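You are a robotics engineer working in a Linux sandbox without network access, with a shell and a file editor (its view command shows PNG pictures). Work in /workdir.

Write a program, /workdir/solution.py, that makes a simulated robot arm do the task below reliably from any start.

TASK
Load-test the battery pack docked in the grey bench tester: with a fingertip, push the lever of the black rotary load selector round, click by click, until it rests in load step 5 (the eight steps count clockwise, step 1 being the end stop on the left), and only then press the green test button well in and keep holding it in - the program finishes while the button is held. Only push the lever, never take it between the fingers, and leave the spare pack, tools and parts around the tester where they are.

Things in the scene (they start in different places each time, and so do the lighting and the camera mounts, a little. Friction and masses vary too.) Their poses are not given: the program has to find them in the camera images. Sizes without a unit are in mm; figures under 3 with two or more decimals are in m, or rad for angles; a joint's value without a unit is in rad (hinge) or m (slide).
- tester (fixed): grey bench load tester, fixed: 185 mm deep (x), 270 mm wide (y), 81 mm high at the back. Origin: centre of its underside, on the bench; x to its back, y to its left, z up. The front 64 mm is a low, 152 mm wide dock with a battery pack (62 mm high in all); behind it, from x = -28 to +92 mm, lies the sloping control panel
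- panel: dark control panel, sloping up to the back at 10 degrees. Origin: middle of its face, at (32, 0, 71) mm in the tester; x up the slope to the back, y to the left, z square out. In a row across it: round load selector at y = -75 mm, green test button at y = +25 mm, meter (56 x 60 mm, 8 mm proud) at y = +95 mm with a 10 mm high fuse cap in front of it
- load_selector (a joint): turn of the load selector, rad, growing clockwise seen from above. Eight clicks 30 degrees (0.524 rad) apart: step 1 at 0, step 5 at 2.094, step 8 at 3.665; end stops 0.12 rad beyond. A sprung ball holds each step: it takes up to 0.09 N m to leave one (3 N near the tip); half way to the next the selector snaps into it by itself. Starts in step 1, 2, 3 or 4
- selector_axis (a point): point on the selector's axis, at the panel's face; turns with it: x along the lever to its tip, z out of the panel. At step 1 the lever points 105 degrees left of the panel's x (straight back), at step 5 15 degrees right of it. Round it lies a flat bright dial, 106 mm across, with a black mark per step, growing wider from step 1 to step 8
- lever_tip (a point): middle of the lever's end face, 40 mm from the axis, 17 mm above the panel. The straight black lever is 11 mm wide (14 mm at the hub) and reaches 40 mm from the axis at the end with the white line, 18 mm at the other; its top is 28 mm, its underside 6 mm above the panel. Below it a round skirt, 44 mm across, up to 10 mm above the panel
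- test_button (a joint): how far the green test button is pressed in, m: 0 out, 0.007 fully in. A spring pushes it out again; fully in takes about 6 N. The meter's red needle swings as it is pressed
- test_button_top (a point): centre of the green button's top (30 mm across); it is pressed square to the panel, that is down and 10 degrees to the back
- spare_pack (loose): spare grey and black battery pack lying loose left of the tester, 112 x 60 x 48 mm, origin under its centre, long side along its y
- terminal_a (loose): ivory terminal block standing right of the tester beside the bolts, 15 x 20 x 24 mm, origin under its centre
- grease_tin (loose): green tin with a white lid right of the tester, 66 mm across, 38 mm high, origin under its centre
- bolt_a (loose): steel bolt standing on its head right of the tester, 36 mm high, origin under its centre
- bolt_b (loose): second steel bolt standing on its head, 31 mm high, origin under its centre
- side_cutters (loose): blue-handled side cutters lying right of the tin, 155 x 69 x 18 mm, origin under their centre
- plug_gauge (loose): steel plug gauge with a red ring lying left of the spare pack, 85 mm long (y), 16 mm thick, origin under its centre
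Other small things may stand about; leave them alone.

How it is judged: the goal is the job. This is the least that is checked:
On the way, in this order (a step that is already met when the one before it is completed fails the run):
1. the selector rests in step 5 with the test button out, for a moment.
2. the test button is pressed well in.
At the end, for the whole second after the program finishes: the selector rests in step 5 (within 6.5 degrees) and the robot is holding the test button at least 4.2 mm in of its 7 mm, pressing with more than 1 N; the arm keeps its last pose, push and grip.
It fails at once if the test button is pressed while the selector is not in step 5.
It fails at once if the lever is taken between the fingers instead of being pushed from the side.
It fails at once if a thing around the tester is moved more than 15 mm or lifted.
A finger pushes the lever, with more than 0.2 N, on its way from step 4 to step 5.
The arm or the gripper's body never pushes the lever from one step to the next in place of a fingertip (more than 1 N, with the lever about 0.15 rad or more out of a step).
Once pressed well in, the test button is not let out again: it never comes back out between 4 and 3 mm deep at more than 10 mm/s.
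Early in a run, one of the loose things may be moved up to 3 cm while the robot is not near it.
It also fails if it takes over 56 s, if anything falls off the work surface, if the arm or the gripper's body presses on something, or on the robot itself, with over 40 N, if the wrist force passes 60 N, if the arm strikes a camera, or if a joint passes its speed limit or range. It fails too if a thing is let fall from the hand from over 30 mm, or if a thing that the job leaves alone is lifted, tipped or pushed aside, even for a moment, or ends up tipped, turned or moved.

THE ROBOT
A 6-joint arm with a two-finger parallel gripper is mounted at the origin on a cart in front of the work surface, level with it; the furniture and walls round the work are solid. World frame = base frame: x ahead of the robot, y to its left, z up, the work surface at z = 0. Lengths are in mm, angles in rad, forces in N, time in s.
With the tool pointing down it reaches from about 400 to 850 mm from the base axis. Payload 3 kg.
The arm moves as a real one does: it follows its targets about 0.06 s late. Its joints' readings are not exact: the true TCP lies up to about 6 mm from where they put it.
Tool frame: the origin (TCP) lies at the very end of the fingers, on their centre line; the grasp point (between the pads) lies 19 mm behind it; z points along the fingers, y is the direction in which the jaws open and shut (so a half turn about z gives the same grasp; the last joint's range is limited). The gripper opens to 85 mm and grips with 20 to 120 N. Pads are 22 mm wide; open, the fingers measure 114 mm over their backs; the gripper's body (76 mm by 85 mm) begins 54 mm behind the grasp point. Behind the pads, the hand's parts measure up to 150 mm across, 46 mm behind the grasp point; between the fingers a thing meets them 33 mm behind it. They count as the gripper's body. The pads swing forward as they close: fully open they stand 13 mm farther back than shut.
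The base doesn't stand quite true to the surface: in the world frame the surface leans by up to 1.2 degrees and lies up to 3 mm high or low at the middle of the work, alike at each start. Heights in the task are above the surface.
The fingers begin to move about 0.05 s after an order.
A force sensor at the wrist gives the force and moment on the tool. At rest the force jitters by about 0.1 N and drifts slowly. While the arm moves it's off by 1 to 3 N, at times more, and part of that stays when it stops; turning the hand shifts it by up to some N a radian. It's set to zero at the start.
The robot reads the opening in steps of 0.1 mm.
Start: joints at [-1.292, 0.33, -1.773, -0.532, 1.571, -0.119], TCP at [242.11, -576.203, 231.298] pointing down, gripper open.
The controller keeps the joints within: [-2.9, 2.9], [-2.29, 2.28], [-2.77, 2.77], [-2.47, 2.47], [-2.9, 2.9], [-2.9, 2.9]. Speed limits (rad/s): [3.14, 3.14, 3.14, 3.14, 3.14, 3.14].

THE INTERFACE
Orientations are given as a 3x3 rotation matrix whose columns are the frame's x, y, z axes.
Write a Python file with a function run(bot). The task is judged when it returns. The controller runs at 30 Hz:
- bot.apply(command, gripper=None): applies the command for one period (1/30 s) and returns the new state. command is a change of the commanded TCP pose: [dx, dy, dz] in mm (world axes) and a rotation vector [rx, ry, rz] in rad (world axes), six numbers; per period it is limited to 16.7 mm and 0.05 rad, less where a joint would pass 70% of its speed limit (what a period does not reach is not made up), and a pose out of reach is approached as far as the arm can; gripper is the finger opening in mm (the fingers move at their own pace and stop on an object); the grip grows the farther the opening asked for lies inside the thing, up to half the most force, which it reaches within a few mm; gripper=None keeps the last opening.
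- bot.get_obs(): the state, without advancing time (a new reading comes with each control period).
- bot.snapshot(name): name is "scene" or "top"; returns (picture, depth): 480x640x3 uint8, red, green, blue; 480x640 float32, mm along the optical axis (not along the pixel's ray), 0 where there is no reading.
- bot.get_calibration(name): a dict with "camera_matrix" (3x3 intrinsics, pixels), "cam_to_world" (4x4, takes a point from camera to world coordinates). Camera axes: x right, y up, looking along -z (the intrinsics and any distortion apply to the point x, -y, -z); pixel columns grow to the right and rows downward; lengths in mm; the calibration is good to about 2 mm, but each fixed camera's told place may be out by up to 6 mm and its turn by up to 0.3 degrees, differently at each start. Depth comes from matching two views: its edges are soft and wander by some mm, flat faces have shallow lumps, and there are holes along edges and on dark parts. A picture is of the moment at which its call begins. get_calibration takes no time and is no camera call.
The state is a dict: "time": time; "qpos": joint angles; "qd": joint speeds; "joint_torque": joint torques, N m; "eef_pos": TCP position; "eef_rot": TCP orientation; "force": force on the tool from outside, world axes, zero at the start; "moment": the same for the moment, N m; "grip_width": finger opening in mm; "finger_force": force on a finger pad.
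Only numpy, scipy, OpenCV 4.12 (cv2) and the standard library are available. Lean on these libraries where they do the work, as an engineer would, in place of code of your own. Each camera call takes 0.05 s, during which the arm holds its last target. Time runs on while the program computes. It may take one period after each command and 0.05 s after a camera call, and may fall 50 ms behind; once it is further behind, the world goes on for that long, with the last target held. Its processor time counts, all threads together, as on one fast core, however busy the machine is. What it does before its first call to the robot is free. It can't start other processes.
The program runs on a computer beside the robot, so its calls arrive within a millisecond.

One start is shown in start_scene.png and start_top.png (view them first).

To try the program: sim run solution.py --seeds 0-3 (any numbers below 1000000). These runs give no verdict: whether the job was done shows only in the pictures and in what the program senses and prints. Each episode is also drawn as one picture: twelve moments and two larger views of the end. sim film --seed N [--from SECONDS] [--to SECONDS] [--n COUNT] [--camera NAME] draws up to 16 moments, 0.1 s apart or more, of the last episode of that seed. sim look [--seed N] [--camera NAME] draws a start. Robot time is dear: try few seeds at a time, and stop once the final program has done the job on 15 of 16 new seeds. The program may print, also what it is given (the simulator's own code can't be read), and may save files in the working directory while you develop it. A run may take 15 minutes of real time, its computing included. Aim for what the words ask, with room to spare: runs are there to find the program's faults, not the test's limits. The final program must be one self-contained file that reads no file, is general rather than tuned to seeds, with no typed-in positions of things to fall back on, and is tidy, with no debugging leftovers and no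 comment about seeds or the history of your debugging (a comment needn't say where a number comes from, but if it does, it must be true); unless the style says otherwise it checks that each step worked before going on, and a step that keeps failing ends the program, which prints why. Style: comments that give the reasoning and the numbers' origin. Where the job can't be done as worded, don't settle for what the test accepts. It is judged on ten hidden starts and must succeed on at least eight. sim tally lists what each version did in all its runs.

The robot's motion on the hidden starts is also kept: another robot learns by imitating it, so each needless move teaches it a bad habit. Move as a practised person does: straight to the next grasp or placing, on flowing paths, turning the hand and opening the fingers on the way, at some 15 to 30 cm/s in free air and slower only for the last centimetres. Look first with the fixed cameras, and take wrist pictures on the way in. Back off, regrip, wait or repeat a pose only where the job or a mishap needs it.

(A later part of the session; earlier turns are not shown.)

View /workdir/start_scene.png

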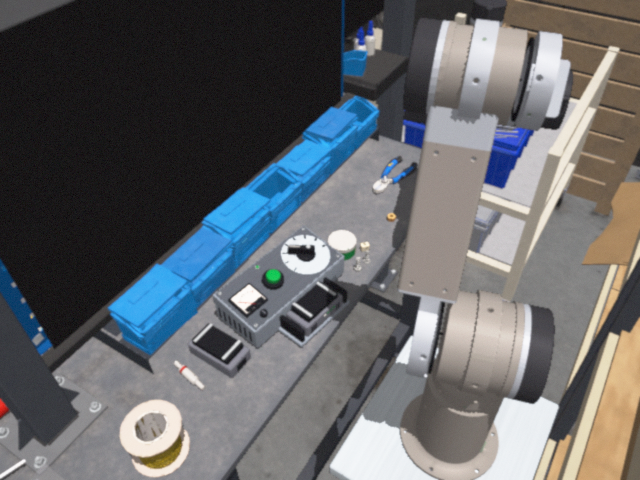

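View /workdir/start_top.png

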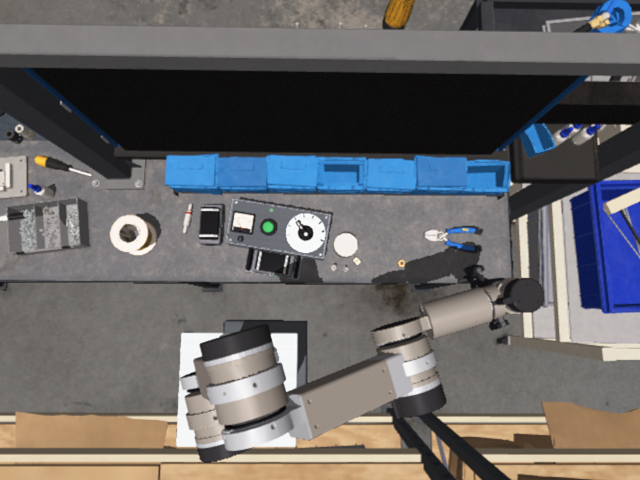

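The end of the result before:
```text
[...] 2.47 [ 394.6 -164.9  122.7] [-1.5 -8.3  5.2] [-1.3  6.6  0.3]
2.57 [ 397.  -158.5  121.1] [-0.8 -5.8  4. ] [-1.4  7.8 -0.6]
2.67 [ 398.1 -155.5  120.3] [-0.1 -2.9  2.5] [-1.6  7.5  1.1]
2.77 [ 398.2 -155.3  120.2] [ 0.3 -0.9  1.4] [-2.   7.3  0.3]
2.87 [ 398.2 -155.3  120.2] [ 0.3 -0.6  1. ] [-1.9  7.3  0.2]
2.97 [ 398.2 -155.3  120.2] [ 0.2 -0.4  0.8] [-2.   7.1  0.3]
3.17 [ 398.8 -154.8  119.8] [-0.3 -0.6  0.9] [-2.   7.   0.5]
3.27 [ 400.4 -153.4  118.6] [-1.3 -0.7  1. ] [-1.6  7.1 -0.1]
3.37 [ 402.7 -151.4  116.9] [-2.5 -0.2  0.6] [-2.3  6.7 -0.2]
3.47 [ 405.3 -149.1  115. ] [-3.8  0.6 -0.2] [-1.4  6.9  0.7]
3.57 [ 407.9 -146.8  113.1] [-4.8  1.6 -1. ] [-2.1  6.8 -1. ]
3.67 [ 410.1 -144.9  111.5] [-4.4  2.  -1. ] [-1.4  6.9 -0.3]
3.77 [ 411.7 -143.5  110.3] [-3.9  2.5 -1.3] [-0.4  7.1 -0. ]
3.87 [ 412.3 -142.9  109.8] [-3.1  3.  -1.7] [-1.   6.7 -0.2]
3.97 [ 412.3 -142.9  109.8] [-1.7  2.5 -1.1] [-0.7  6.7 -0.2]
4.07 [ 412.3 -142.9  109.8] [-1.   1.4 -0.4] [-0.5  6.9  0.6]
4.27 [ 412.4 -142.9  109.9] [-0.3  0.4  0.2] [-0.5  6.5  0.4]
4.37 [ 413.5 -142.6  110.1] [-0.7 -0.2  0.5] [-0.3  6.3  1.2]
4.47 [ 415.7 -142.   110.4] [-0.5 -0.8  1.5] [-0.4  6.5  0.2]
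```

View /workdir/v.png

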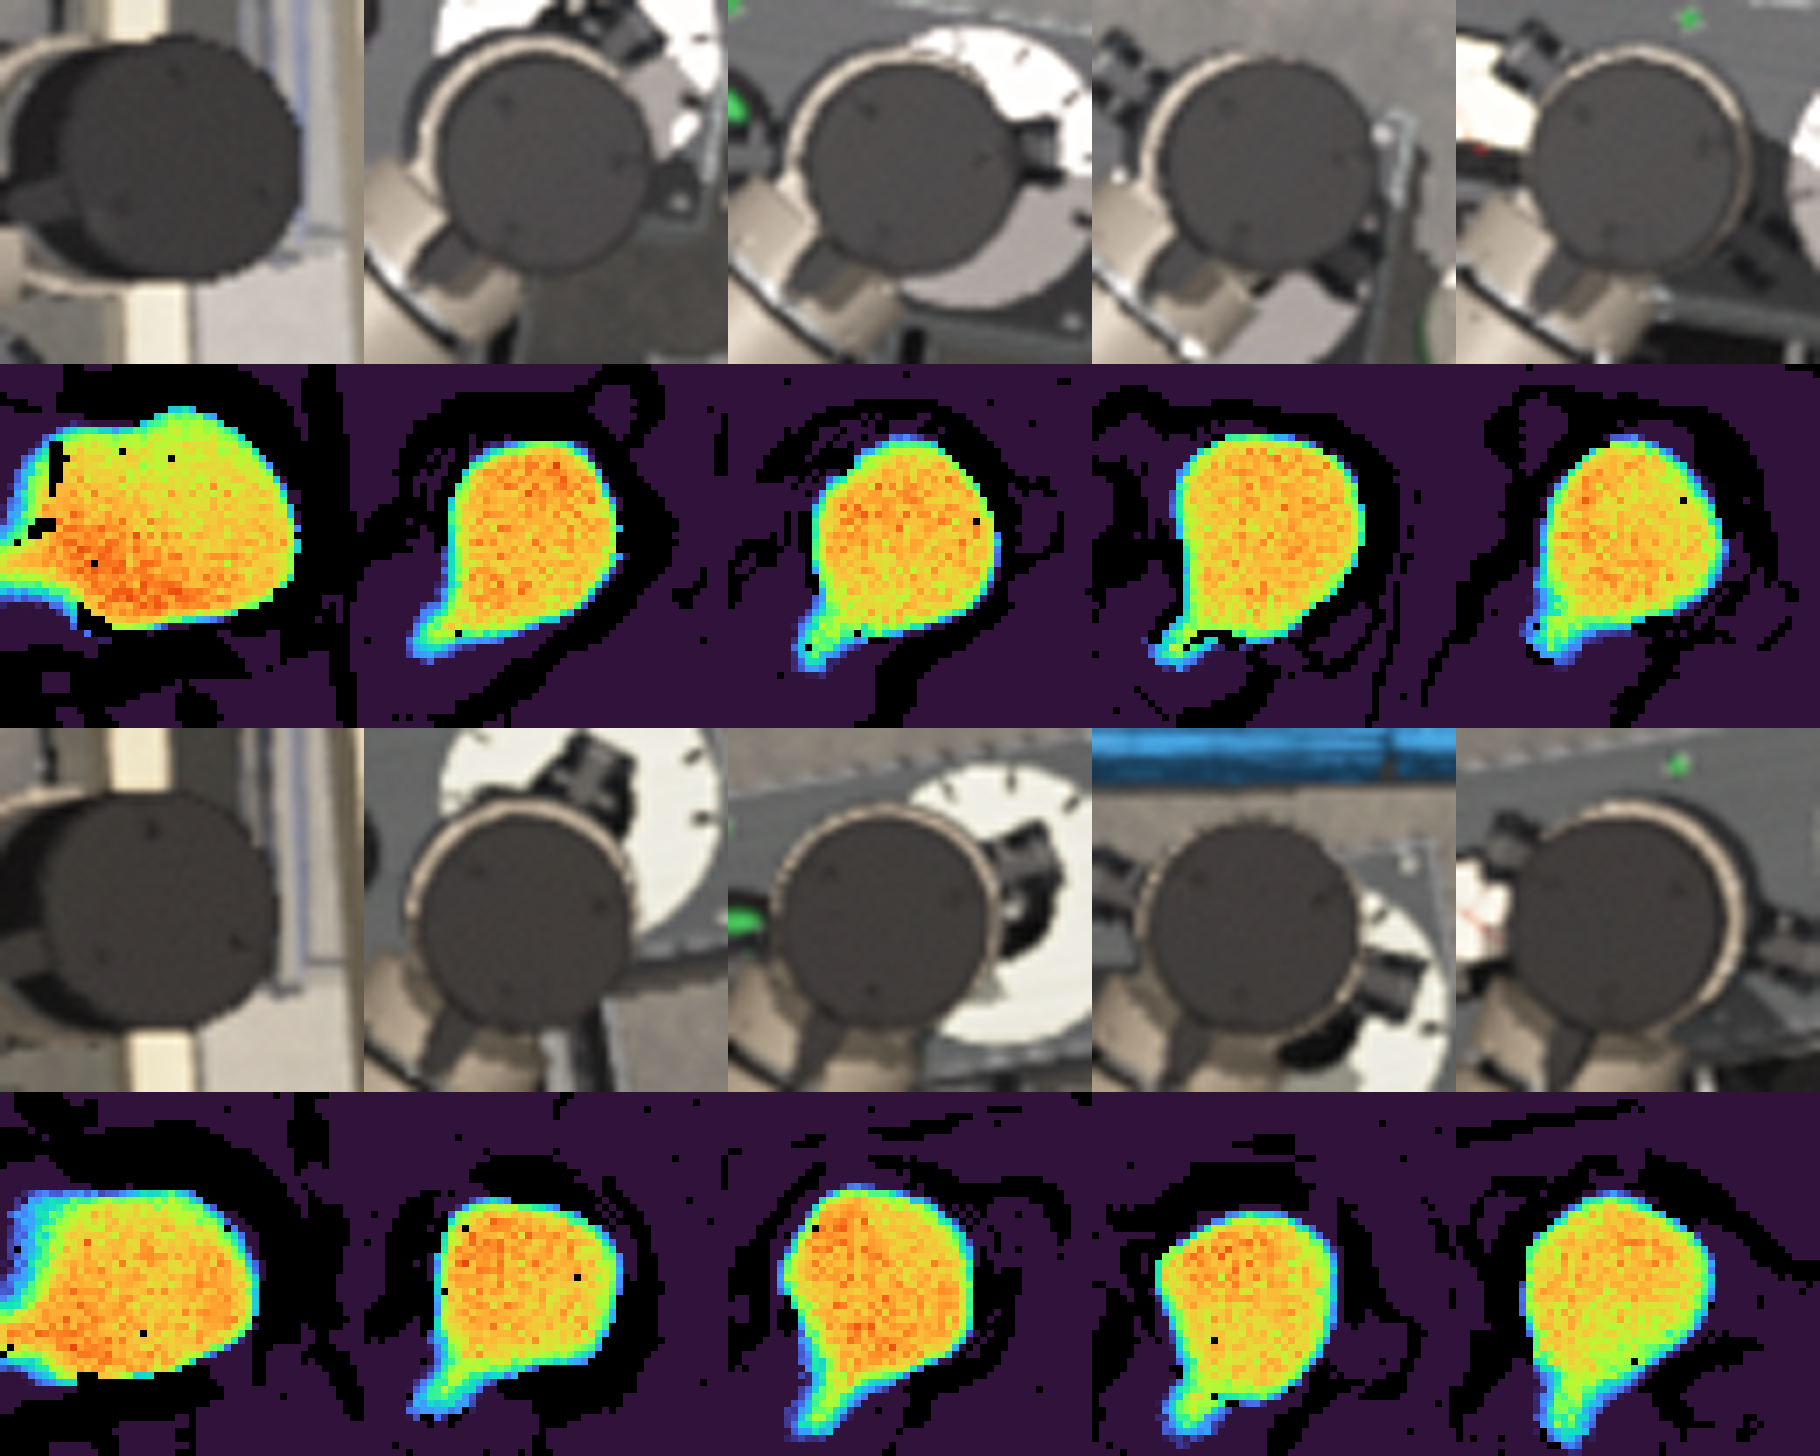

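```bash
cd /workdir; cat > solution.py <<'E'
"""Load-test the docked battery pack: push the selector to step 5, then hold the button in.

1. The top camera finds the panel and reads the lever.
2. The hand shuts on its way to the lever, so it can only push. Camera and joint errors add
   up to some 19 mm, too much for a 40 mm lever, so on the way in the same camera finds the
   round cap on the wrist: seen by one camera, hand and panel share nearly all the error.
3. The back of one fingertip sweeps the lever round to step 5.
4. Over the button the hand no longer hides the dial: the lever is read again, and only
   with step 5 confirmed is the button pressed, by feel, to its stop.

Lengths are in mm, angles in rad, forces in N. "Dial coordinates" are the panel's axes
(x back, y left, z out) with the origin on the selector's axis.
"""
import cv2
import numpy as np
from scipy import ndimage
from scipy.interpolate import BPoly
from scipy.optimize import least_squares
from scipy.spatial.transform import Rotation

PERIOD = 1 / 30

# The tester, from the task's description.
PANEL_SLOPE = np.radians(10)
PANEL_HEIGHT = 71.0
DIAL_RADIUS = 53.0
LEVER_TOP = 28.0
LEVER_HALF_WIDTH = 5.5
STEP_1_BEARING = np.radians(105)
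CLICK = np.radians(30)
GOAL_STEP = 5
# The button is 100 mm left of the axis; its height is not given and was read from depth.
BUTTON = np.array([0.0, 100.0, 19.0])

# The robot. The cap's size and place were measured in the top camera's pictures.
CAP_RADIUS = 31.0
CAP_BEHIND_TCP = 287.0
TIP_HALF_WIDTH = 11.0
TIP_HALF_THICKNESS = 8.0

# The push.
PUSH_HEIGHT = 18.0
PUSH_RADIUS = 33.0
ENTRY_GAP = 9.0
STOP_SHORT = np.radians(3)
CLEAR_HEIGHT = 45.0

# Speeds (mm/s, rad/s) and acceleration (mm/s^2).
FREE_SPEED = 280.0
NEAR_SPEED = 90.0
PUSH_SPEED = 40.0
TURN_SPEED = 1.3
ACCELERATION = 600.0

BLOCKED_FORCE = 15.0
HOLD_FORCE = 9.0
ATTEMPTS = 3


class Failure(Exception):
    """A step did not work, and the job cannot go on."""


def bearing_of(step):
    """The lever's direction in a load step, anticlockwise from the panel's x."""
    return STEP_1_BEARING - CLICK * (step - 1)


def spoke(bearing):
    """Unit vector(s) in the x-y plane."""
    return np.stack([np.cos(bearing), np.sin(bearing), np.zeros_like(bearing)], axis=-1)


# ------------------------------------------------------------------------------- seeing

class View:
    """One picture from the top camera, with its geometry."""

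    def __init__(self, bot):
        self.picture, self.depth = bot.snapshot("top")
        calibration = bot.get_calibration("top")
        self.matrix = np.asarray(calibration["camera_matrix"])
        pose = np.asarray(calibration["cam_to_world"])
        self.axes = pose[:3, :3] * [1, -1, -1]  # the intrinsics apply to x, -y, -z
        self.eye = pose[:3, 3]
        # In the logarithm a contrast is the same in light and in shade; the added 20 grey
        # levels keep the noise on black parts from being blown up.
        self.shade = np.log(cv2.cvtColor(self.picture, cv2.COLOR_RGB2GRAY) + np.float32(20))

    def brightness(self, points):
        """Log brightness of the picture where the world points (..., 3) appear."""
        u, v, w = np.moveaxis((points - self.eye) @ (self.axes @ self.matrix.T), -1, 0)
        return ndimage.map_coordinates(self.shade, [v / w, u / w], order=1, mode="nearest")

    def rays(self, u, v):
        """World rays through pixels, scaled to 1 along the optical axis."""
        pixels = np.stack([u, v, np.ones_like(u)], axis=-1)
        return pixels @ (self.axes @ np.linalg.inv(self.matrix)).T

    def cloud(self):
        """World points of every other row and column: plenty for flat faces, and quick."""
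        v, u = 2 * np.array(np.nonzero(self.depth[::2, ::2]))
        return self.eye + self.rays(u, v) * self.depth[v, u, None]


class Panel:
    """Pose of the dial coordinates, as the top camera has it."""

    def __init__(self, origin, axes):
        self.origin, self.axes = origin, axes
        self.normal = axes[:, 2]
        self.yaw = np.arctan2(axes[1, 0], axes[0, 0])

    def to_world(self, points):
        return self.origin + np.asarray(points) @ self.axes.T


def find_disc(view, guesses, axes, radius):
    """Centre of a disc parallel to the x-y plane of `axes`, near one of the guesses, and the
    share of its rim that was seen."""
    spokes = spoke(np.linspace(0, 2 * np.pi, 60, endpoint=False)) @ axes.T

    def contrast(rim, outward):  # over 3 mm, about one pixel
        return np.abs(view.brightness(rim + 1.5 * outward) - view.brightness(rim - 1.5 * outward))

    # Capping each spoke's vote lets a faint whole circle beat a strong piece of an edge.
    votes = np.tanh(contrast(guesses[:, None] + radius * spokes, spokes) / 0.15)
    centre = guesses[np.argmax(votes.sum(axis=1))]

    # Then take the sharpest edge near the rim on each spoke and fit the circle to those.
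    radii = radius + np.linspace(-4, 4, 33)
    edges = contrast(centre + radii[:, None, None] * spokes, spokes)
    rim = (radii[edges.argmax(axis=0), None] * spokes) @ axes[:, :2]
    fit = least_squares(lambda shift: np.linalg.norm(rim - shift, axis=1) - radius,
                        np.zeros(2), loss="cauchy", f_scale=0.7)
    seen = (np.abs(fit.fun) < 1.5) & (edges.max(axis=0) > 0.06)
    return centre + axes[:, :2] @ fit.x, seen.mean()


def fit_bench(cloud, near):
    """The bench's point under `near` and its normal. A fit over 400 mm round the tester
    averages out the depth lumps, which are some mm high on the panel alone."""
    local = cloud - [near[0], near[1], 0]
    local = local[(np.hypot(local[:, 0], local[:, 1]) < 400) & (np.abs(local[:, 2]) < 25)]
    terms = np.c_[local[:, :2], np.ones(len(local))]
    slope_x, slope_y, height = least_squares(lambda plane: terms @ plane - local[:, 2],
                                             np.zeros(3), loss="cauchy", f_scale=3).x
    normal = np.array([-slope_x, -slope_y, 1])
    return np.array([near[0], near[1], height]), normal / np.linalg.norm(normal)


def panel_axes(up, left):
    """The panel's axes from the bench's normal and the direction from dial to button."""
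    back = np.cross(left, up)
    back /= np.linalg.norm(back)
    tester = np.column_stack([back, np.cross(up, back), up])
    return tester @ Rotation.from_euler("y", -PANEL_SLOPE).as_matrix()


def find_panel(view):
    """The panel is where a green spot has the dial 100 mm to its right. None if unseen."""
    hsv = cv2.cvtColor(view.picture, cv2.COLOR_RGB2HSV)
    _, _, stats, centroids = cv2.connectedComponentsWithStats(
        cv2.inRange(hsv, (50, 90, 60), (85, 255, 255)))
    # At 2.6 mm a pixel the 30 mm button covers about 100 pixels.
    area = stats[:, cv2.CC_STAT_AREA]
    cloud = view.cloud()
    for u, v in centroids[(area > 50) & (area < 220)]:
        ray = view.rays(u, v)
        height = PANEL_HEIGHT + BUTTON[2] * np.cos(PANEL_SLOPE)
        top = view.eye + ray * (height - view.eye[2]) / ray[2]
        if np.linalg.norm(cloud - top, axis=1).min() > 25:
            continue  # something green, but not at the button's height
        bench, up = fit_bench(cloud, top)
        top = view.eye + ray * (height + (bench - view.eye) @ up) / (ray @ up)

        # The tester faces the robot; the search allows it a turn of 45 degrees either way.
        turns = [panel_axes(up, left) for left in spoke(np.radians(np.arange(45.0, 136.0)))]
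        guesses = np.array([top - axes @ BUTTON for axes in turns])
        axes = turns[len(turns) // 2]
        for _ in range(2):  # the second pass has the slope facing the right way
            dial, seen = find_disc(view, guesses, axes, DIAL_RADIUS)
            axes = panel_axes(up, top - BUTTON[2] * axes[:, 2] - dial)
        if seen > 0.7:
            return Panel(dial, axes)
    return None


def lever_scores(view, panel):
    bearings = bearing_of(np.arange(0.5, 8.5, 1 / 30))
    along, across = spoke(bearings), spoke(bearings + np.pi / 2)
    line = np.arange(25.0, 37.0, 2)[:, None, None] * along + [0, 0, LEVER_TOP]

    def strip(side):
        return view.brightness(panel.to_world(line + side * across)).mean(axis=0)

    return bearings, sum(np.minimum(strip(0), strip(10 * side)) - strip(4.5 * side) for side in (-1, 1))


def read_step(view, panel):
    """The load step in which the lever rests. None if unseen or between steps."""
    bearings, score = lever_scores(view, panel)
    bearing = bearings[np.argmax(score)]
    step = 1 + round((STEP_1_BEARING - bearing) / CLICK)
    if score.max() < 0.3 or abs(bearing - bearing_of(step)) > np.radians(6.5):
        return None
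    return step


def find_hand_offset(view, state):
    """What to add to a place seen by the camera to get the robot's reading for it, from
    the wrist's cap. None if the cap is not seen."""
    axes = state["eef_rot"]
    told = state["eef_pos"] - CAP_BEHIND_TCP * axes[:, 2]
    local = (view.cloud() - told) @ axes
    face = local[(np.hypot(local[:, 0], local[:, 1]) < CAP_RADIUS + 20) & (np.abs(local[:, 2]) < 20)]
    if len(face) < 30:
        return None
    # Depth gives the cap's height, but its edges wander; the picture gives the centre.
    middle = np.median(face, axis=0)
    nearest = np.argsort(np.linalg.norm((face - middle)[:, :2], axis=1))[:len(face) // 2]
    middle[2] = np.median(face[nearest, 2])
    grid = np.mgrid[-12:13:1.5, -12:13:1.5, :1].reshape(3, -1).T
    cap, seen = find_disc(view, told + (middle + grid) @ axes.T, axes, CAP_RADIUS)
    return told - cap if seen > 0.5 else None


def look(bot, what, find):
    """Take pictures until `find(view, state)` has an answer; as a rule one will do."""
    for _ in range(ATTEMPTS):
        state = bot.get_obs()  # a picture is of the moment at which its call begins
        answer = find(View(bot), state)
        if answer is not None:
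            return answer
    raise Failure(f"could not make out {what} in {ATTEMPTS} pictures")


# ------------------------------------------------------------------------------- moving

def curve(*poses):
    """Bezier curve with the given control poses."""
    return BPoly(np.array(poses)[:, None], [0, 1])(np.linspace(0, 1, 80))


def schedule(*legs):
    """One pose per period, from rest to rest, along legs of (poses, top speed) joined end to
    end. The poses come back split into the same legs."""
    path = np.vstack([legs[0][0][:1]] + [poses[1:] for poses, _ in legs])
    limit = np.concatenate([np.full(len(poses) - 1, speed) for poses, speed in legs])
    moves = np.diff(path, axis=0)
    length = np.maximum(np.linalg.norm(moves[:, :3], axis=1), 1e-6)
    limit = np.minimum(limit, TURN_SPEED * length / np.maximum(np.abs(moves[:, 3]), 1e-9))
    speed = np.r_[0, np.minimum(limit[:-1], limit[1:]), 0]
    # No point may be passed faster than speeding up from, or braking for, any other allows.
    distance = np.r_[0, np.cumsum(length)]
    speed = np.sqrt(np.min(speed ** 2 + 2 * ACCELERATION * np.abs(distance[:, None] - distance), axis=1))
    time = np.r_[0, np.cumsum(2 * length / (speed[:-1] + speed[1:]))]
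    ticks = np.arange(PERIOD, time[-1] + PERIOD, PERIOD)
    poses = np.column_stack([np.interp(ticks, time, column) for column in path.T])
    ends = np.cumsum([len(leg) - 1 for leg, _ in legs])[:-1]
    return np.split(poses, np.searchsorted(ticks, time[ends]))


class Hand:
    """The shut hand, pointing straight down. A pose is (x, y, z, yaw): the fingertips' place
    as the top camera would see it, and the bearing of the jaws' direction."""

    def __init__(self, bot):
        self.bot = bot
        self.state = bot.get_obs()
        self.position = np.array(self.state["eef_pos"])
        self.rotation = Rotation.from_matrix(self.state["eef_rot"])
        jaws = self.state["eef_rot"][:, 1]
        self.pose = np.r_[self.position, np.arctan2(jaws[1], jaws[0])]
        self.offset = np.zeros(3)
        self.applied_offset = np.zeros(3)

    def step(self, pose):
        """Command a pose for one period."""
        self.applied_offset += 0.25 * (self.offset - self.applied_offset)
        position = pose[:3] + self.applied_offset
        rotation = Rotation.from_euler("ZX", [pose[3] + np.pi / 2, np.pi])
        turn = (rotation * self.rotation.inv()).as_rotvec()
        self.state = self.bot.apply(np.r_[position - self.position, turn], gripper=0)
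        self.pose, self.position, self.rotation = pose, position, rotation

    def follow(self, poses):
        """Go through the poses; False if the hand ran into something and stopped."""
        tare = self.state["force"]
        for pose in poses:
            self.step(pose)
            if np.linalg.norm(self.state["force"] - tare) > BLOCKED_FORCE:
                return False
        return True


# ------------------------------------------------------------------------------ the job

def raised(pose, height):
    return pose + [0, 0, height, 0]


def pushing_pose(panel, bearing, sense, gap=0.0):
    """Pose in which a fingertip's outer edge is `gap` from the side of a lever at `bearing`."""
    lead = np.interp(bearing, [bearing_of(GOAL_STEP), bearing_of(1)], np.radians([20, 50]))
    along = PUSH_RADIUS - TIP_HALF_WIDTH * np.cos(lead) + TIP_HALF_THICKNESS * np.sin(lead)
    behind = (LEVER_HALF_WIDTH + gap
              + TIP_HALF_WIDTH * np.sin(lead) + TIP_HALF_THICKNESS * np.cos(lead))
    forward = sense * spoke(bearing + np.pi / 2)
    behind += max(forward[0], 0) * (LEVER_TOP - PUSH_HEIGHT) * np.tan(PANEL_SLOPE)
    point = along * spoke(bearing) - behind * forward + [0, 0, PUSH_HEIGHT]
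    return np.r_[panel.to_world(point), panel.yaw + bearing - np.pi / 2 + sense * lead]


def push_lever(bot, hand, panel, step):
    sense = np.sign(step - GOAL_STEP)
    first, last = bearing_of(step), bearing_of(GOAL_STEP) - sense * STOP_SHORT
    arc = np.array([pushing_pose(panel, bearing, sense) for bearing in np.linspace(first, last, 40)])
    entry = pushing_pose(panel, first, sense, ENTRY_GAP)
    above = raised(entry, CLEAR_HEIGHT - PUSH_HEIGHT)
    approach, descent, sweep = schedule(
        (curve(hand.pose, raised(above, 70), raised(above, 30), above), FREE_SPEED),
        (curve(above, entry, entry, entry, arc[0]), NEAR_SPEED),
        (arc, PUSH_SPEED))
    hand.follow(approach[:-5])
    hand.offset = look(bot, "the wrist's cap", find_hand_offset)
    hand.follow(np.vstack([approach[-5:], descent, sweep, [arc[-1]] * 4]))


def go_over_button(hand, panel):
    over = np.r_[panel.to_world(BUTTON + [-4, 0, 12]), hand.pose[3]]
    away = hand.pose + np.r_[panel.axes @ [0, 15, 25], 0]
    poses, = schedule((curve(hand.pose, away, over + np.r_[25 * panel.normal, 0], over), FREE_SPEED))
    hand.follow(poses)


def press_button(hand, panel):
    tare = hand.bot.get_obs()["force"]
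    travel = 0
    while travel < 28:
        force = (hand.state["force"] - tare) @ panel.normal
        if force > HOLD_FORCE:
            return
        speed = np.interp(travel, [0, 2, 8, 14], [15, 35, 35, 8])
        travel += speed * PERIOD
        hand.step(hand.pose - np.r_[speed * PERIOD * panel.normal, 0])
    raise Failure("no button")


def load_test(bot):
    hand = Hand(bot)
    panel = look(bot, "the tester's panel", lambda view, _: find_panel(view))
    step = look(bot, "the lever", lambda view, _: read_step(view, panel))
    push_lever(bot, hand, panel, step)
    go_over_button(hand, panel)
    step = look(bot, "the lever", lambda view, _: read_step(view, panel))
    if step != GOAL_STEP:
        raise Failure(f"step {step}")
    press_button(hand, panel)


def run(bot):
    try:
        load_test(bot)
    except Failure as failure:
        print(f"Stopped: {failure}")
E
cat > t1.py <<'E'
import solution as S,numpy as np,pickle,glob,time
np.set_printoptions(precision=2,suppress=True,linewidth=200)
class B:
    def __init__(s,im,dep,cal): s.a=im,dep;s.c=cal
    def snapshot(s,n): return s.a
    def get_calibration(s,n): return s.c
fd=S.find_disc;last=[]
def f(*a):
    r=fd(*a);last[:]=[round(r[1],2)];return r
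S.find_disc=f
def lev(v,p):
    b,s=S.lever_scores(v,p);i=s.argmax();return round(np.degrees(b[i])),round(float(s[i]),2),round(float(s[abs(b-b[i])>.3].max()),2)
if __name__=='__main__':
  for g in glob.glob('data/g_*'):
    d=pickle.load(open(g,'rb'))
    for im,dep in d['top']:
        t=time.time();v=S.View(B(im,dep,d['top_cal']));p=S.find_panel(v);t=time.time()-t
        L=(v.cloud()-p.origin)@p.axes;m=(abs(L[:,0])<48)&(L[:,1]>-45)&(L[:,1]<135)&(np.hypot(L[:,0],L[:,1])>45)&(np.hypot(L[:,0],L[:,1]-100)>30)
        print(g,p.origin,round(np.degrees(p.yaw),1),last,lev(v,p),round(t,3),'panel z',np.median(L[m,2]).round(1),'btn',np.median(L[np.hypot(L[:,0],L[:,1]-100)<9,2]).round(1))
  for g in glob.glob('data/h_*'):
    log,_=pickle.load(open(g,'rb'));p=S.find_panel(S.View(B(*log[0]['top'])))
    for e in log:
        r=[]
        for R in (30,31,32):
            S.CAP_RADIUS=R;t=time.time();v=S.View(B(*e['top']));r+=[S.find_hand_offset(v,e['obs']),*last];t=time.time()-t
        print(e['tag'],*r,round(t,3),lev(v,p))
E
python3 t1.py
```

```text
data/g_210987.pkl [ 417.39 -281.33   77.88] -7.9 [np.float64(0.83)] (45, 0.92, 0.17) 0.03 panel z 1.0 btn 16.5
data/g_210987.pkl [ 417.43 -281.35   77.47] -7.9 [np.float64(0.82)] (45, 0.91, 0.18) 0.023 panel z 0.8 btn 20.7
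data/g_210987.pkl [ 417.22 -281.35   77.8 ] -8.0 [np.float64(0.85)] (44, 0.93, 0.19) 0.021 panel z 0.5 btn 21.5
Traceback (most recent call last):
  File "/workdir/t1.py", line 18, in <module>
    L=(v.cloud()-p.origin)@p.axes;m=(abs(L[:,0])<48)&(L[:,1]>-45)&(L[:,1]<135)&(np.hypot(L[:,0],L[:,1])>45)&(np.hypot(L[:,0],L[:,1]-100)>30)
                 ^^^^^^^^
AttributeError: 'NoneType' object has no attribute 'origin'
```

```bash
cd /workdir; python3 - <<'E'
s=open('solution.py').read()
s=s.replace('''    fit = least_squares(lambda shift: np.linalg.norm(rim - shift, axis=1) - radius,
                        np.zeros(2), loss="cauchy", f_scale=0.7)''','''    fit = least_squares(lambda circle: np.linalg.norm(rim - circle[:2], axis=1) - circle[2],
                        [0, 0, radius], loss="cauchy", f_scale=0.7)''').replace("axes[:, :2] @ fit.x,","axes[:, :2] @ fit.x[:2],")
open('solution.py','w').write(s)
s=open('t1.py').read()
s=s.replace("def f(*a):","ls=S.least_squares;X=[0]\ndef l2(*a,**k):\n    r=ls(*a,**k);X[0]=r.x[2];return r\nS.least_squares=l2\ndef f(*a):").replace("[round(r[1],2)]","[round(float(r[1]),2),round(float(X[0]),1)]")
open('t1.py','w').write(s)
E
python3 t1.py
```

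```text
data/g_210987.pkl [ 417.13 -281.33   77.84] -8.0 [0.98, 53.9] (44, 0.92, 0.18) 0.03 panel z 1.0 btn 16.5
data/g_210987.pkl [ 417.21 -281.4    77.43] -8.0 [0.98, 53.9] (44, 0.91, 0.19) 0.024 panel z 0.8 btn 20.8
data/g_210987.pkl [ 417.16 -281.32   77.79] -8.0 [0.98, 53.9] (44, 0.93, 0.18) 0.023 panel z 0.5 btn 21.6
data/g_226171.pkl [ 423.45 -292.46   75.99] 1.8 [0.97, 54.2] (105, 0.7, 0.12) 0.031 panel z 1.0 btn 25.3
data/g_226171.pkl [ 423.39 -292.43   76.35] 1.9 [0.97, 54.2] (105, 0.72, 0.12) 0.025 panel z 1.0 btn 26.2
data/g_226171.pkl [ 423.37 -292.45   76.2 ] 1.8 [0.97, 54.2] (104, 0.7, 0.11) 0.028 panel z 1.2 btn 27.0
data/g_224623.pkl [ 419.72 -288.03   70.6 ] -9.3 [1.0, 54.4] (15, 1.05, 0.46) 0.023 panel z 0.3 btn 15.0
data/g_224623.pkl [ 419.82 -288.08   70.17] -9.3 [1.0, 54.4] (15, 1.04, 0.46) 0.025 panel z 0.4 btn 15.3
data/g_224623.pkl [ 419.82 -288.1    70.08] -9.3 [1.0, 54.4] (15, 1.04, 0.46) 0.025 panel z 0.3 btn 22.6
data/g_224343.pkl [ 434.18 -168.49   69.43] 8.9 [0.98, 53.7] (76, 0.96, 0.22) 0.023 panel z 0.6 btn 24.3
data/g_224343.pkl [ 434.2  -168.49   69.22] 8.8 [0.98, 53.8] (76, 0.97, 0.21) 0.023 panel z 0.1 btn 21.5
data/g_224343.pkl [ 434.22 -168.51   69.25] 8.8 [0.98, 53.8] (76, 0.97, 0.21) 0.022 panel z 1.1 btn 22.0
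start [-2.05 -6.    2.08] 0.85 30.7 [-1.92 -6.32  2.02] 0.77 30.9 [-1.92 -6.34  2.02] 0.73 30.9 0.013 (76, 0.97, 0.21)
140 [ 2.51 -8.49 -1.89] 0.92 30.7 [ 2.43 -8.47 -1.89] 0.85 30.7 [ 2.39 -8.42 -1.89] 0.75 30.6 0.013 (82, 0.59, 0.34)
110 [ 2.57 -8.76 -1.49] 0.83 30.8 [ 2.75 -8.7  -1.46] 0.78 30.9 [ 2.8  -8.46 -1.55] 0.73 30.8 0.016 (-31, 0.13, 0.11)
80 [ 2.58 -8.9   0.36] 0.85 30.6 [ 2.64 -8.74  0.37] 0.8 30.7 [ 2.66 -8.65  0.39] 0.77 30.7 0.014 (-45, 0.15, 0.04)
50 [ 2.87 -8.76  0.07] 0.83 30.6 [ 2.91 -8.57  0.09] 0.78 30.7 [ 3.08 -8.5   0.12] 0.75 30.8 0.012 (-61, 0.13, 0.04)
15 [ 2.48 -8.79  0.54] 0.82 30.6 [ 2.68 -8.86  0.57] 0.8 30.7 [ 2.42 -8.68  0.53] 0.73 30.6 0.012 (77, 0.12, 0.05)
mid [ 3.05 -8.87 -1.65] 0.82 30.7 [ 3.08 -8.69 -1.63] 0.83 30.6 [ 3.17 -8.73 -1.62] 0.82 30.8 0.014 (119, 0.12, 0.01)
button [ 2.96 -7.53  0.45] 0.85 31.6 [ 2.57 -7.89  0.34] 0.85 31.5 [ 3.22 -7.26  0.47] 0.73 31.8 0.013 (76, 0.97, 0.21)
start [-7.81 -0.88 -0.43] 0.87 31.0 [-7.86 -0.76 -0.43] 0.87 31.0 [-7.89 -0.77 -0.43] 0.85 31.0 0.01 (15, 1.04, 0.46)
140 [-6.97 -3.25  0.55] 0.78 31.5 [-6.5  -3.06  0.63] 0.78 31.7 [-6.58 -2.85  0.61] 0.72 31.6 0.01 (15, 1.03, 0.45)
110 [-6.21 -2.86 -0.27] 0.9 31.3 [-6.37 -2.84 -0.3 ] 0.8 31.3 [-6.38 -2.53 -0.3 ] 0.82 31.3 0.01 (15, 1.04, 0.46)
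80 [-6.03 -3.06 -0.25] 0.87 31.0 [-6.03 -3.06 -0.25] 0.87 31.0 [-6.04 -3.04 -0.25] 0.82 31.0 0.013 (-77, 0.49, 0.43)
50 [-5.53 -3.21 -1.37] 0.9 31.0 [-5.6  -3.03 -1.39] 0.83 31.0 [-5.53 -3.2  -1.37] 0.88 31.0 0.01 (-84, 0.19, 0.04)
15 [-5.54 -2.86 -0.61] 0.88 31.5 [-5.69 -2.89 -0.64] 0.8 31.5 [-5.55 -2.82 -0.62] 0.77 31.6 0.009 (-85, 0.11, 0.07)
mid [-5.63 -2.53 -0.61] 0.88 30.8 [-5.6  -2.42 -0.61] 0.77 30.8 [-5.6  -2.38 -0.61] 0.73 30.8 0.009 (14, 0.78, 0.39)
button [-4.82 -1.52 -1.64] 0.77 31.5 [-4.78 -1.44 -1.64] 0.8 31.5 [-4.73 -1.3  -1.63] 0.82 31.6 0.008 (15, 1.04, 0.47)
```

```bash
cd /workdir; sed -i 's/100.0, 19.0\]/100.0, 22.0]/; s/^CAP_RADIUS = 31.0/CAP_RADIUS = 30.5/' solution.py
cat > wrap.txt <<'E'

import pickle
_run=run
class _Log:
    def __init__(s,b): s.b=b;s.tr=[];s.sn=[]
    def __getattr__(s,n): return getattr(s.b,n)
    def apply(s,c,gripper=None):
        o=s.b.apply(c,gripper=gripper);s.tr.append((np.array(c),o));return o
    def snapshot(s,n):
        o=s.b.get_obs();r=s.b.snapshot(n);s.sn.append((o,*r,s.b.get_calibration(n)));return r
def run(bot):
    L=_Log(bot);o=bot.get_obs()
    try: _run(L)
    finally:
        n=len(L.tr)
        for _ in range(30): L.apply(np.zeros(6))
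        end={c:(*bot.snapshot(c),bot.get_calibration(c)) for c in ('top','scene')}
        k=int(abs(bot.get_calibration('top')['cam_to_world'][0][3])*1000);print('log',k)
        pickle.dump((o,L.tr,n,L.sn,end),open(f'data/r_{k}.pkl','wb'))
E
cat > an.py <<'E'
from t1 import *
import sys,cv2
def plot(t,ys,lo,hi,names,W=1800,H=240,grid=2):
    im=np.full((H,W,3),255,np.uint8);X=lambda t_:(t_/t[-1]*(W-10));Y=lambda y:H-1-(np.clip(y,lo,hi)-lo)/(hi-lo)*(H-1)
    for g in np.arange(lo,hi,grid): cv2.line(im,(0,int(Y(g))),(W,int(Y(g))),(220,)*3);cv2.putText(im,str(g),(0,int(Y(g))),0,.4,(0,0,0))
    for g in np.arange(0,t[-1],.5): cv2.line(im,(int(X(g)),0),(int(X(g)),H),(220,)*3);cv2.putText(im,str(g),(int(X(g)),12),0,.4,(0,0,0))
    for i,(y,c) in enumerate(zip(ys,[(0,0,255),(0,160,0),(255,0,0),(0,0,0)])):
        cv2.polylines(im,[np.c_[X(t),Y(y)].astype(np.int32)],False,c,1,cv2.LINE_AA);cv2.putText(im,names[i],(60,30+15*i),0,.5,c)
    return im
out=[]
for k in sys.argv[1:]:
    o,tr,n,sn,end=pickle.load(open(f'data/r_{k}.pkl','rb'))
    p=S.find_panel(S.View(B(*sn[0][1:])))
    offs=[S.find_hand_offset(S.View(B(*s[1:])),s[0]) for s in sn]
    for s,f_ in zip(sn,offs): print(round(s[0]['time'],2),f_,lev(S.View(B(*s[1:])),p))
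    off=[f_ for s,f_ in zip(sn,offs) if s[0]['time']>1][0]
    t=np.array([x['time'] for c,x in tr]);P=np.array([x['eef_pos'] for c,x in tr]);F=np.array([x['force'] for c,x in tr])@p.axes
    C=o['eef_pos']+np.cumsum([c[:3] for c,x in tr],0);L=(P-off-p.origin)@p.axes;LC=(C-off-p.origin)@p.axes
    Q=np.array([x['qpos'] for c,x in tr]);print('q',Q.min(0),Q.max(0))
    i0=np.argmax((L[:,2]<30)&(np.hypot(L[:,0],L[:,1])<80))
    v=np.r_[0,np.linalg.norm(np.diff(P,axis=0),axis=1)/np.diff(t)]
    out+=[plot(t,(F-F[i0]).T,-6,16,'xyz'),plot(t,[*L.T,v/3],-40,110,['x','y','z','v/3'],grid=20),plot(t,(L-LC).T,-8,8,'xyz',H=160)]
    for i in range(n-30,n+30,2): print(round(t[i],2),L[i],LC[i,2].round(2),F[i]-F[n-35]) if i<n+12 or i>n+26 else 0
cv2.imwrite('v.png',np.vstack(out))
E
cat solution.py wrap.txt > dev.py; sim run dev.py --seeds 2-3; python3 an.py 210987 226171
```

View /workdir/v.png

```text
seed 2: ran (7.23 s)
  peaks (forces smoothed over 0.04 s; joint_speed as a share of its limit): {'wrist_N': 27.81, 'joint_speed': 0.29}
  printed:
    log 210987
seed 3: ran (8.37 s)
  peaks (forces smoothed over 0.04 s; joint_speed as a share of its limit): {'wrist_N': 30.61, 'joint_speed': 0.33}
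  printed:
    log 226171
seed 2 drawn, picture: /workdir/pics/film_8_2.png
seed 3 drawn, picture: /workdir/pics/film_8_3.png
2 run
0.0 [-8.52 -2.57 -5.22] (44, 0.92, 0.18)
0.05 [-8.55 -2.84 -6.02] (44, 0.91, 0.18)
1.73 [-5.01 -3.17 -8.23] (101, 0.12, 0.0)
4.25 [-3.41 -3.75 -6.77] (-14, 0.51, 0.1)
q [-1.29  0.09 -2.48 -1.27  1.57 -0.72] [-0.58  0.42 -1.77 -0.53  1.57  0.13]
3.82 [20.18 39.62 40.79] 43.92 [-0.42  1.85  1.3 ]
3.88 [14.38 54.08 44.43] 46.24 [-1.05  3.1   2.13]
3.95 [ 7.32 68.65 45.17] 46.34 [-0.15  3.34  0.29]
4.02 [ 2.6  80.21 45.04] 44.32 [-0.54  3.22 -0.32]
4.08 [-0.62 88.76 43.67] 40.34 [-0.8   2.07 -1.12]
4.15 [-1.45 93.69 41.87] 36.17 [-1.69  2.53  0.82]
4.22 [-2.04 95.58 38.6 ] 34.31 [-0.8   2.41 -0.28]
4.33 [-2.7  97.06 35.9 ] 33.5 [-0.21  2.08 -0.02]
4.4 [-2.89 97.78 34.83] 31.94 [-0.85  1.92  0.24]
4.47 [-3.04 98.38 32.91] 29.61 [-0.95  2.68  0.58]
4.53 [-3.22 98.86 30.39] 27.28 [-1.38  2.04  0.58]
4.6 [-3.18 99.06 27.98] 24.94 [-1.11  1.01  4.37]
4.67 [-3.23 99.09 25.67] 23.08 [-0.68  0.38  5.58]
4.73 [-3.23 99.17 23.82] 21.73 [-0.29 -1.33  6.3 ]
4.8 [-3.22 99.2  22.49] 20.76 [-1.01 -1.43  6.11]
4.87 [-3.   99.1  21.78] 20.38 [-6.88  0.66 20.29]
4.93 [-2.89 99.07 21.63] 20.38 [-11.03   1.92  25.77]
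5.0 [-2.88 99.08 21.63] 20.38 [-11.39   1.96  25.67]
5.07 [-2.88 99.08 21.63] 20.38 [-11.51   1.78  25.68]
5.13 [-2.88 99.08 21.63] 20.38 [-11.38   1.87  25.66]
5.2 [-2.88 99.08 21.64] 20.38 [-11.38   2.03  25.59]
5.8 [-2.88 99.08 21.63] 20.38 [-11.28   1.81  25.75]
0.0 [-6.78  2.63 -4.84] (105, 0.7, 0.12)
0.05 [-6.75  2.53 -5.68] (105, 0.71, 0.11)
1.93 [-2.18  0.97 -6.15] (98, 0.08, 0.01)
5.38 [-1.85  0.54 -4.15] (-14, 0.62, 0.24)
q [-1.29  0.1  -2.5  -1.28  1.57 -1.76] [-0.6   0.43 -1.77 -0.53  1.57 -0.06]
4.95 [19.01 39.66 40.71] 43.92 [-1.11  1.49  0.48]
5.02 [12.63 54.57 43.8 ] 46.24 [1.28 1.85 0.01]
5.08 [ 6.24 69.   44.98] 46.34 [0.43 1.24 0.54]
5.15 [ 1.75 80.4  45.05] 44.32 [0.33 2.32 1.13]
5.22 [-1.72 89.01 43.25] 40.34 [-0.75  1.45 -0.34]
5.28 [-2.58 93.69 41.66] 36.17 [-0.27  2.26 -0.19]
5.35 [-3.07 95.48 38.54] 34.31 [ 0.53  1.98 -0.08]
5.47 [-3.38 96.93 35.94] 33.5 [-0.04  1.86  0.18]
5.53 [-3.42 97.66 34.86] 31.94 [0.17 1.9  0.27]
5.6 [-3.43 98.26 32.93] 29.61 [0.21 1.81 0.4 ]
5.67 [-3.49 98.74 30.41] 27.28 [0.08 1.75 0.62]
5.73 [-3.43 98.91 28.01] 24.94 [-0.94  1.03  4.91]
5.8 [-3.45 98.96 25.69] 23.08 [-0.72  0.18  5.01]
5.87 [-3.44 99.05 23.84] 21.73 [-0.88 -0.72  6.04]
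5.93 [-3.43 99.08 22.5 ] 20.76 [-1.17 -1.05  6.63]
6.0 [-3.2  98.91 21.84] 20.38 [-8.49  2.69 22.35]
6.07 [-3.09 98.85 21.69] 20.38 [-12.16   5.05  28.13]
6.13 [-3.09 98.85 21.7 ] 20.38 [-12.25   5.16  28.12]
6.2 [-3.09 98.85 21.69] 20.38 [-12.22   5.08  28.14]
6.27 [-3.08 98.85 21.69] 20.38 [-12.3    5.12  28.01]
6.33 [-3.09 98.85 21.69] 20.38 [-12.31   5.03  27.98]
6.93 [-3.08 98.85 21.7 ] 20.38 [-12.18   5.16  28.13]
```

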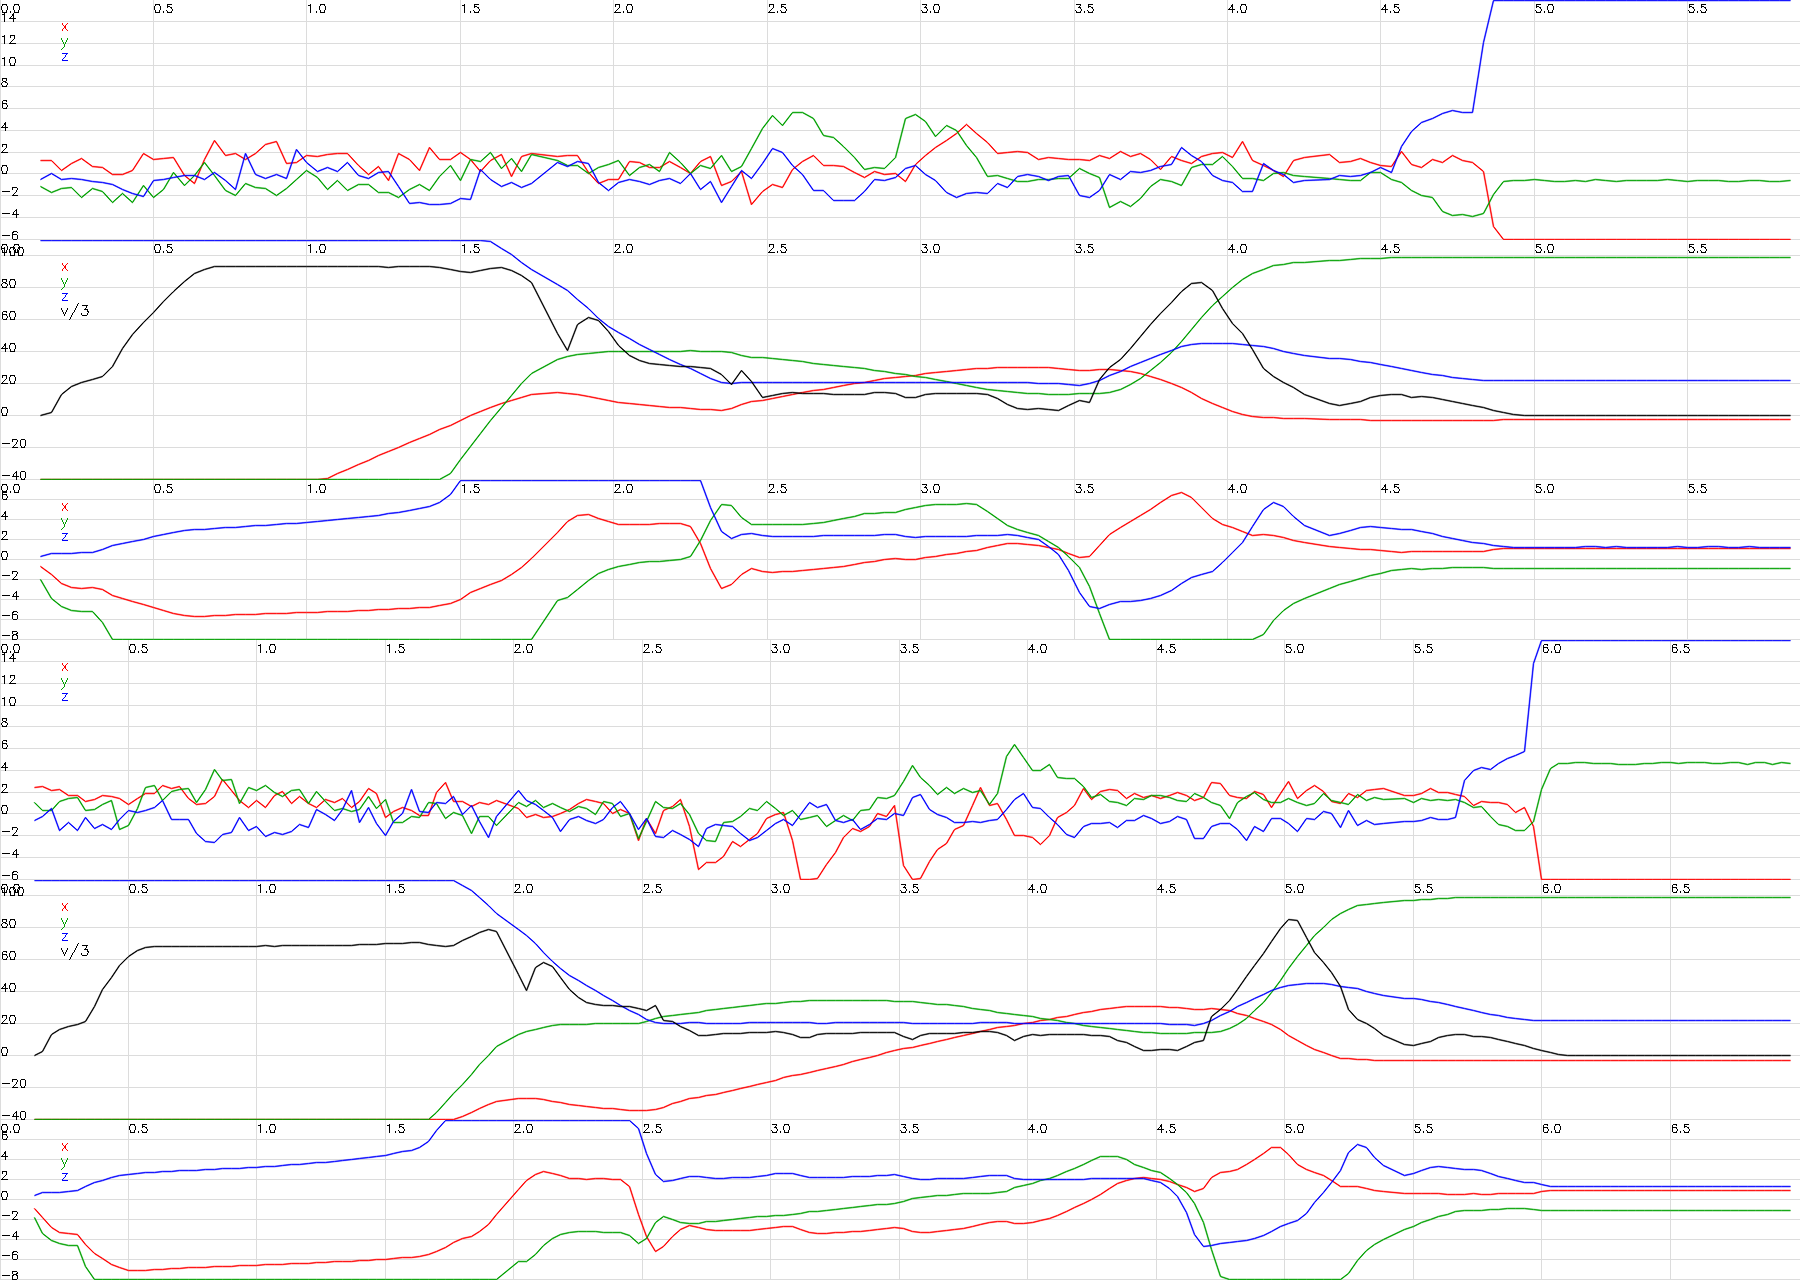

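```bash
cd /workdir; cat > cal.py <<'E'
from t1 import *
import sys,cv2
def clicks(k,verbose=False):
    o,tr,n,sn,end=pickle.load(open(f'data/r_{k}.pkl','rb'))
    p=S.find_panel(S.View(B(*sn[0][1:])));s=[s for s in sn if s[0]['time']>1][0];off=S.find_hand_offset(S.View(B(*s[1:])),s[0])
    R=[]
    for c,x in tr:
        L=(x['eef_pos']-off-p.origin)@p.axes
        if L[2]>25 or np.hypot(*L[:2])>60: continue
        A=p.axes.T@x['eef_rot'];b=[]
        for sx in(-1,1):
            for up in (0,28-L[2]):
                q=L+A@[sx*11,S.TIP_HALF_THICKNESS,-up];b.append(np.arctan2(q[1],q[0])-np.arcsin(5.5/np.hypot(*q[:2])))
        b=min(b);R.append((x['time'],np.degrees(b),*(x['force']@p.axes),L[2]))
    R=np.array(R);R[:,2:5]-=R[:2,2:5].mean(0);b=np.radians(R[:,1]);ft=-R[:,2]*np.sin(b)+R[:,3]*np.cos(b)
    print(k,' '.join(f'{a:.0f}:{f:.1f}' for a,f in zip(R[:,1],ft)),'h',np.median(R[:,5]))
    ims=[]
    for v in (S.View(B(*s[1:])),S.View(B(*sn[-1][1:])),S.View(B(*end['top'])),S.View(B(*end['scene']))):
        u=(p.to_world([10,60,20])-v.eye)@v.axes@v.matrix.T;x,y=(u[:2]/u[2]).astype(int)
        ims.append(cv2.resize(v.picture[y-50:y+40,x-55:x+55,::-1],None,fx=4.2,fy=4.2,interpolation=cv2.INTER_CUBIC))
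    return np.hstack(ims)
cv2.imwrite('v.png',np.vstack([clicks(k) for k in sys.argv[1:]]))
E
python3 cal.py 210987 226171
cat > bh.py <<'E'
from t1 import *
for g in glob.glob('data/g_*'):
    d=pickle.load(open(g,'rb'));p=S.find_panel(S.View(B(*d['top'][0],d['top_cal'])))
    v=S.View(B(*d['scene'][0],d['scene_cal']))
    c,s=S.find_disc(v,p.to_world(np.mgrid[-24:25:1.5,-24:25:1.5,:1].reshape(3,-1).T),p.axes,53)
    im=v.picture.astype(np.float32);v.shade=(im[...,1]-im[...,0]*.5)/400
    G=np.mgrid[:1,98:102.1:.5,10:35:.5].reshape(3,-1).T
    b,s2=S.find_disc(v,c+G@p.axes.T,p.axes,15);q=(b-c)@p.axes;e=(v.eye-c)@p.axes-q;e/=e[2]
    t=-((q[:2]-[0,100])@e[:2])/(e[:2]@e[:2]);print(q+t*e,s,last)
E
python3 bh.py
```

View /workdir/v.png

```text
210987 56:-1.5 57:1.5 54:0.2 49:-0.2 46:3.1 44:3.5 42:4.0 40:3.6 38:3.5 36:3.2 33:2.5 31:1.8 29:1.7 27:1.1 25:0.4 23:-0.4 21:-0.4 19:-0.4 17:0.4 15:4.1 13:4.2 11:3.4 9:2.0 7:3.0 4:2.6 2:1.4 -0:0.4 -3:-1.2 -4:-1.1 -6:-1.3 -6:-1.5 -7:-1.6 -7:-1.5 -8:-1.4 -8:-1.3 -8:-1.3 -8:-0.4 -8:-0.9 -8:-1.2 -7:-4.0 h 20.367123799841472
226171 120:-0.1 117:0.2 113:-1.4 110:-1.7 107:-2.6 104:0.1 102:4.4 100:3.8 98:3.8 96:3.0 94:1.5 91:1.9 89:1.3 87:0.8 84:-0.5 82:-1.0 80:-1.2 77:1.3 76:6.2 74:5.4 72:4.5 69:2.8 67:2.0 65:0.8 62:-0.2 60:0.5 58:0.2 55:-0.2 53:0.1 50:-0.5 48:4.6 47:6.7 45:5.6 42:4.0 40:2.6 38:2.8 35:1.6 33:1.8 30:0.6 28:0.1 25:-0.2 23:0.7 21:4.5 19:6.1 17:5.0 15:3.9 13:4.1 11:4.4 8:3.0 7:2.9 5:2.9 3:2.1 1:1.2 -0:1.6 -2:1.1 -3:1.0 -4:0.8 -5:1.5 -6:1.4 -6:1.8 -7:1.8 -7:1.7 -8:1.4 -8:1.3 -7:1.9 -7:1.6 -7:1.3 -6:0.9 h 20.159966185474524
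[-0.51 99.63 20.68] 0.9833333333333333 [0.8, 14.6]
[-0.03 99.99 20.08] 0.9333333333333333 [0.98, 14.5]
[  0.56 100.43  21.15] 0.95 [0.97, 14.5]
[  0.04 100.02  19.82] 0.95 [0.97, 14.4]
```

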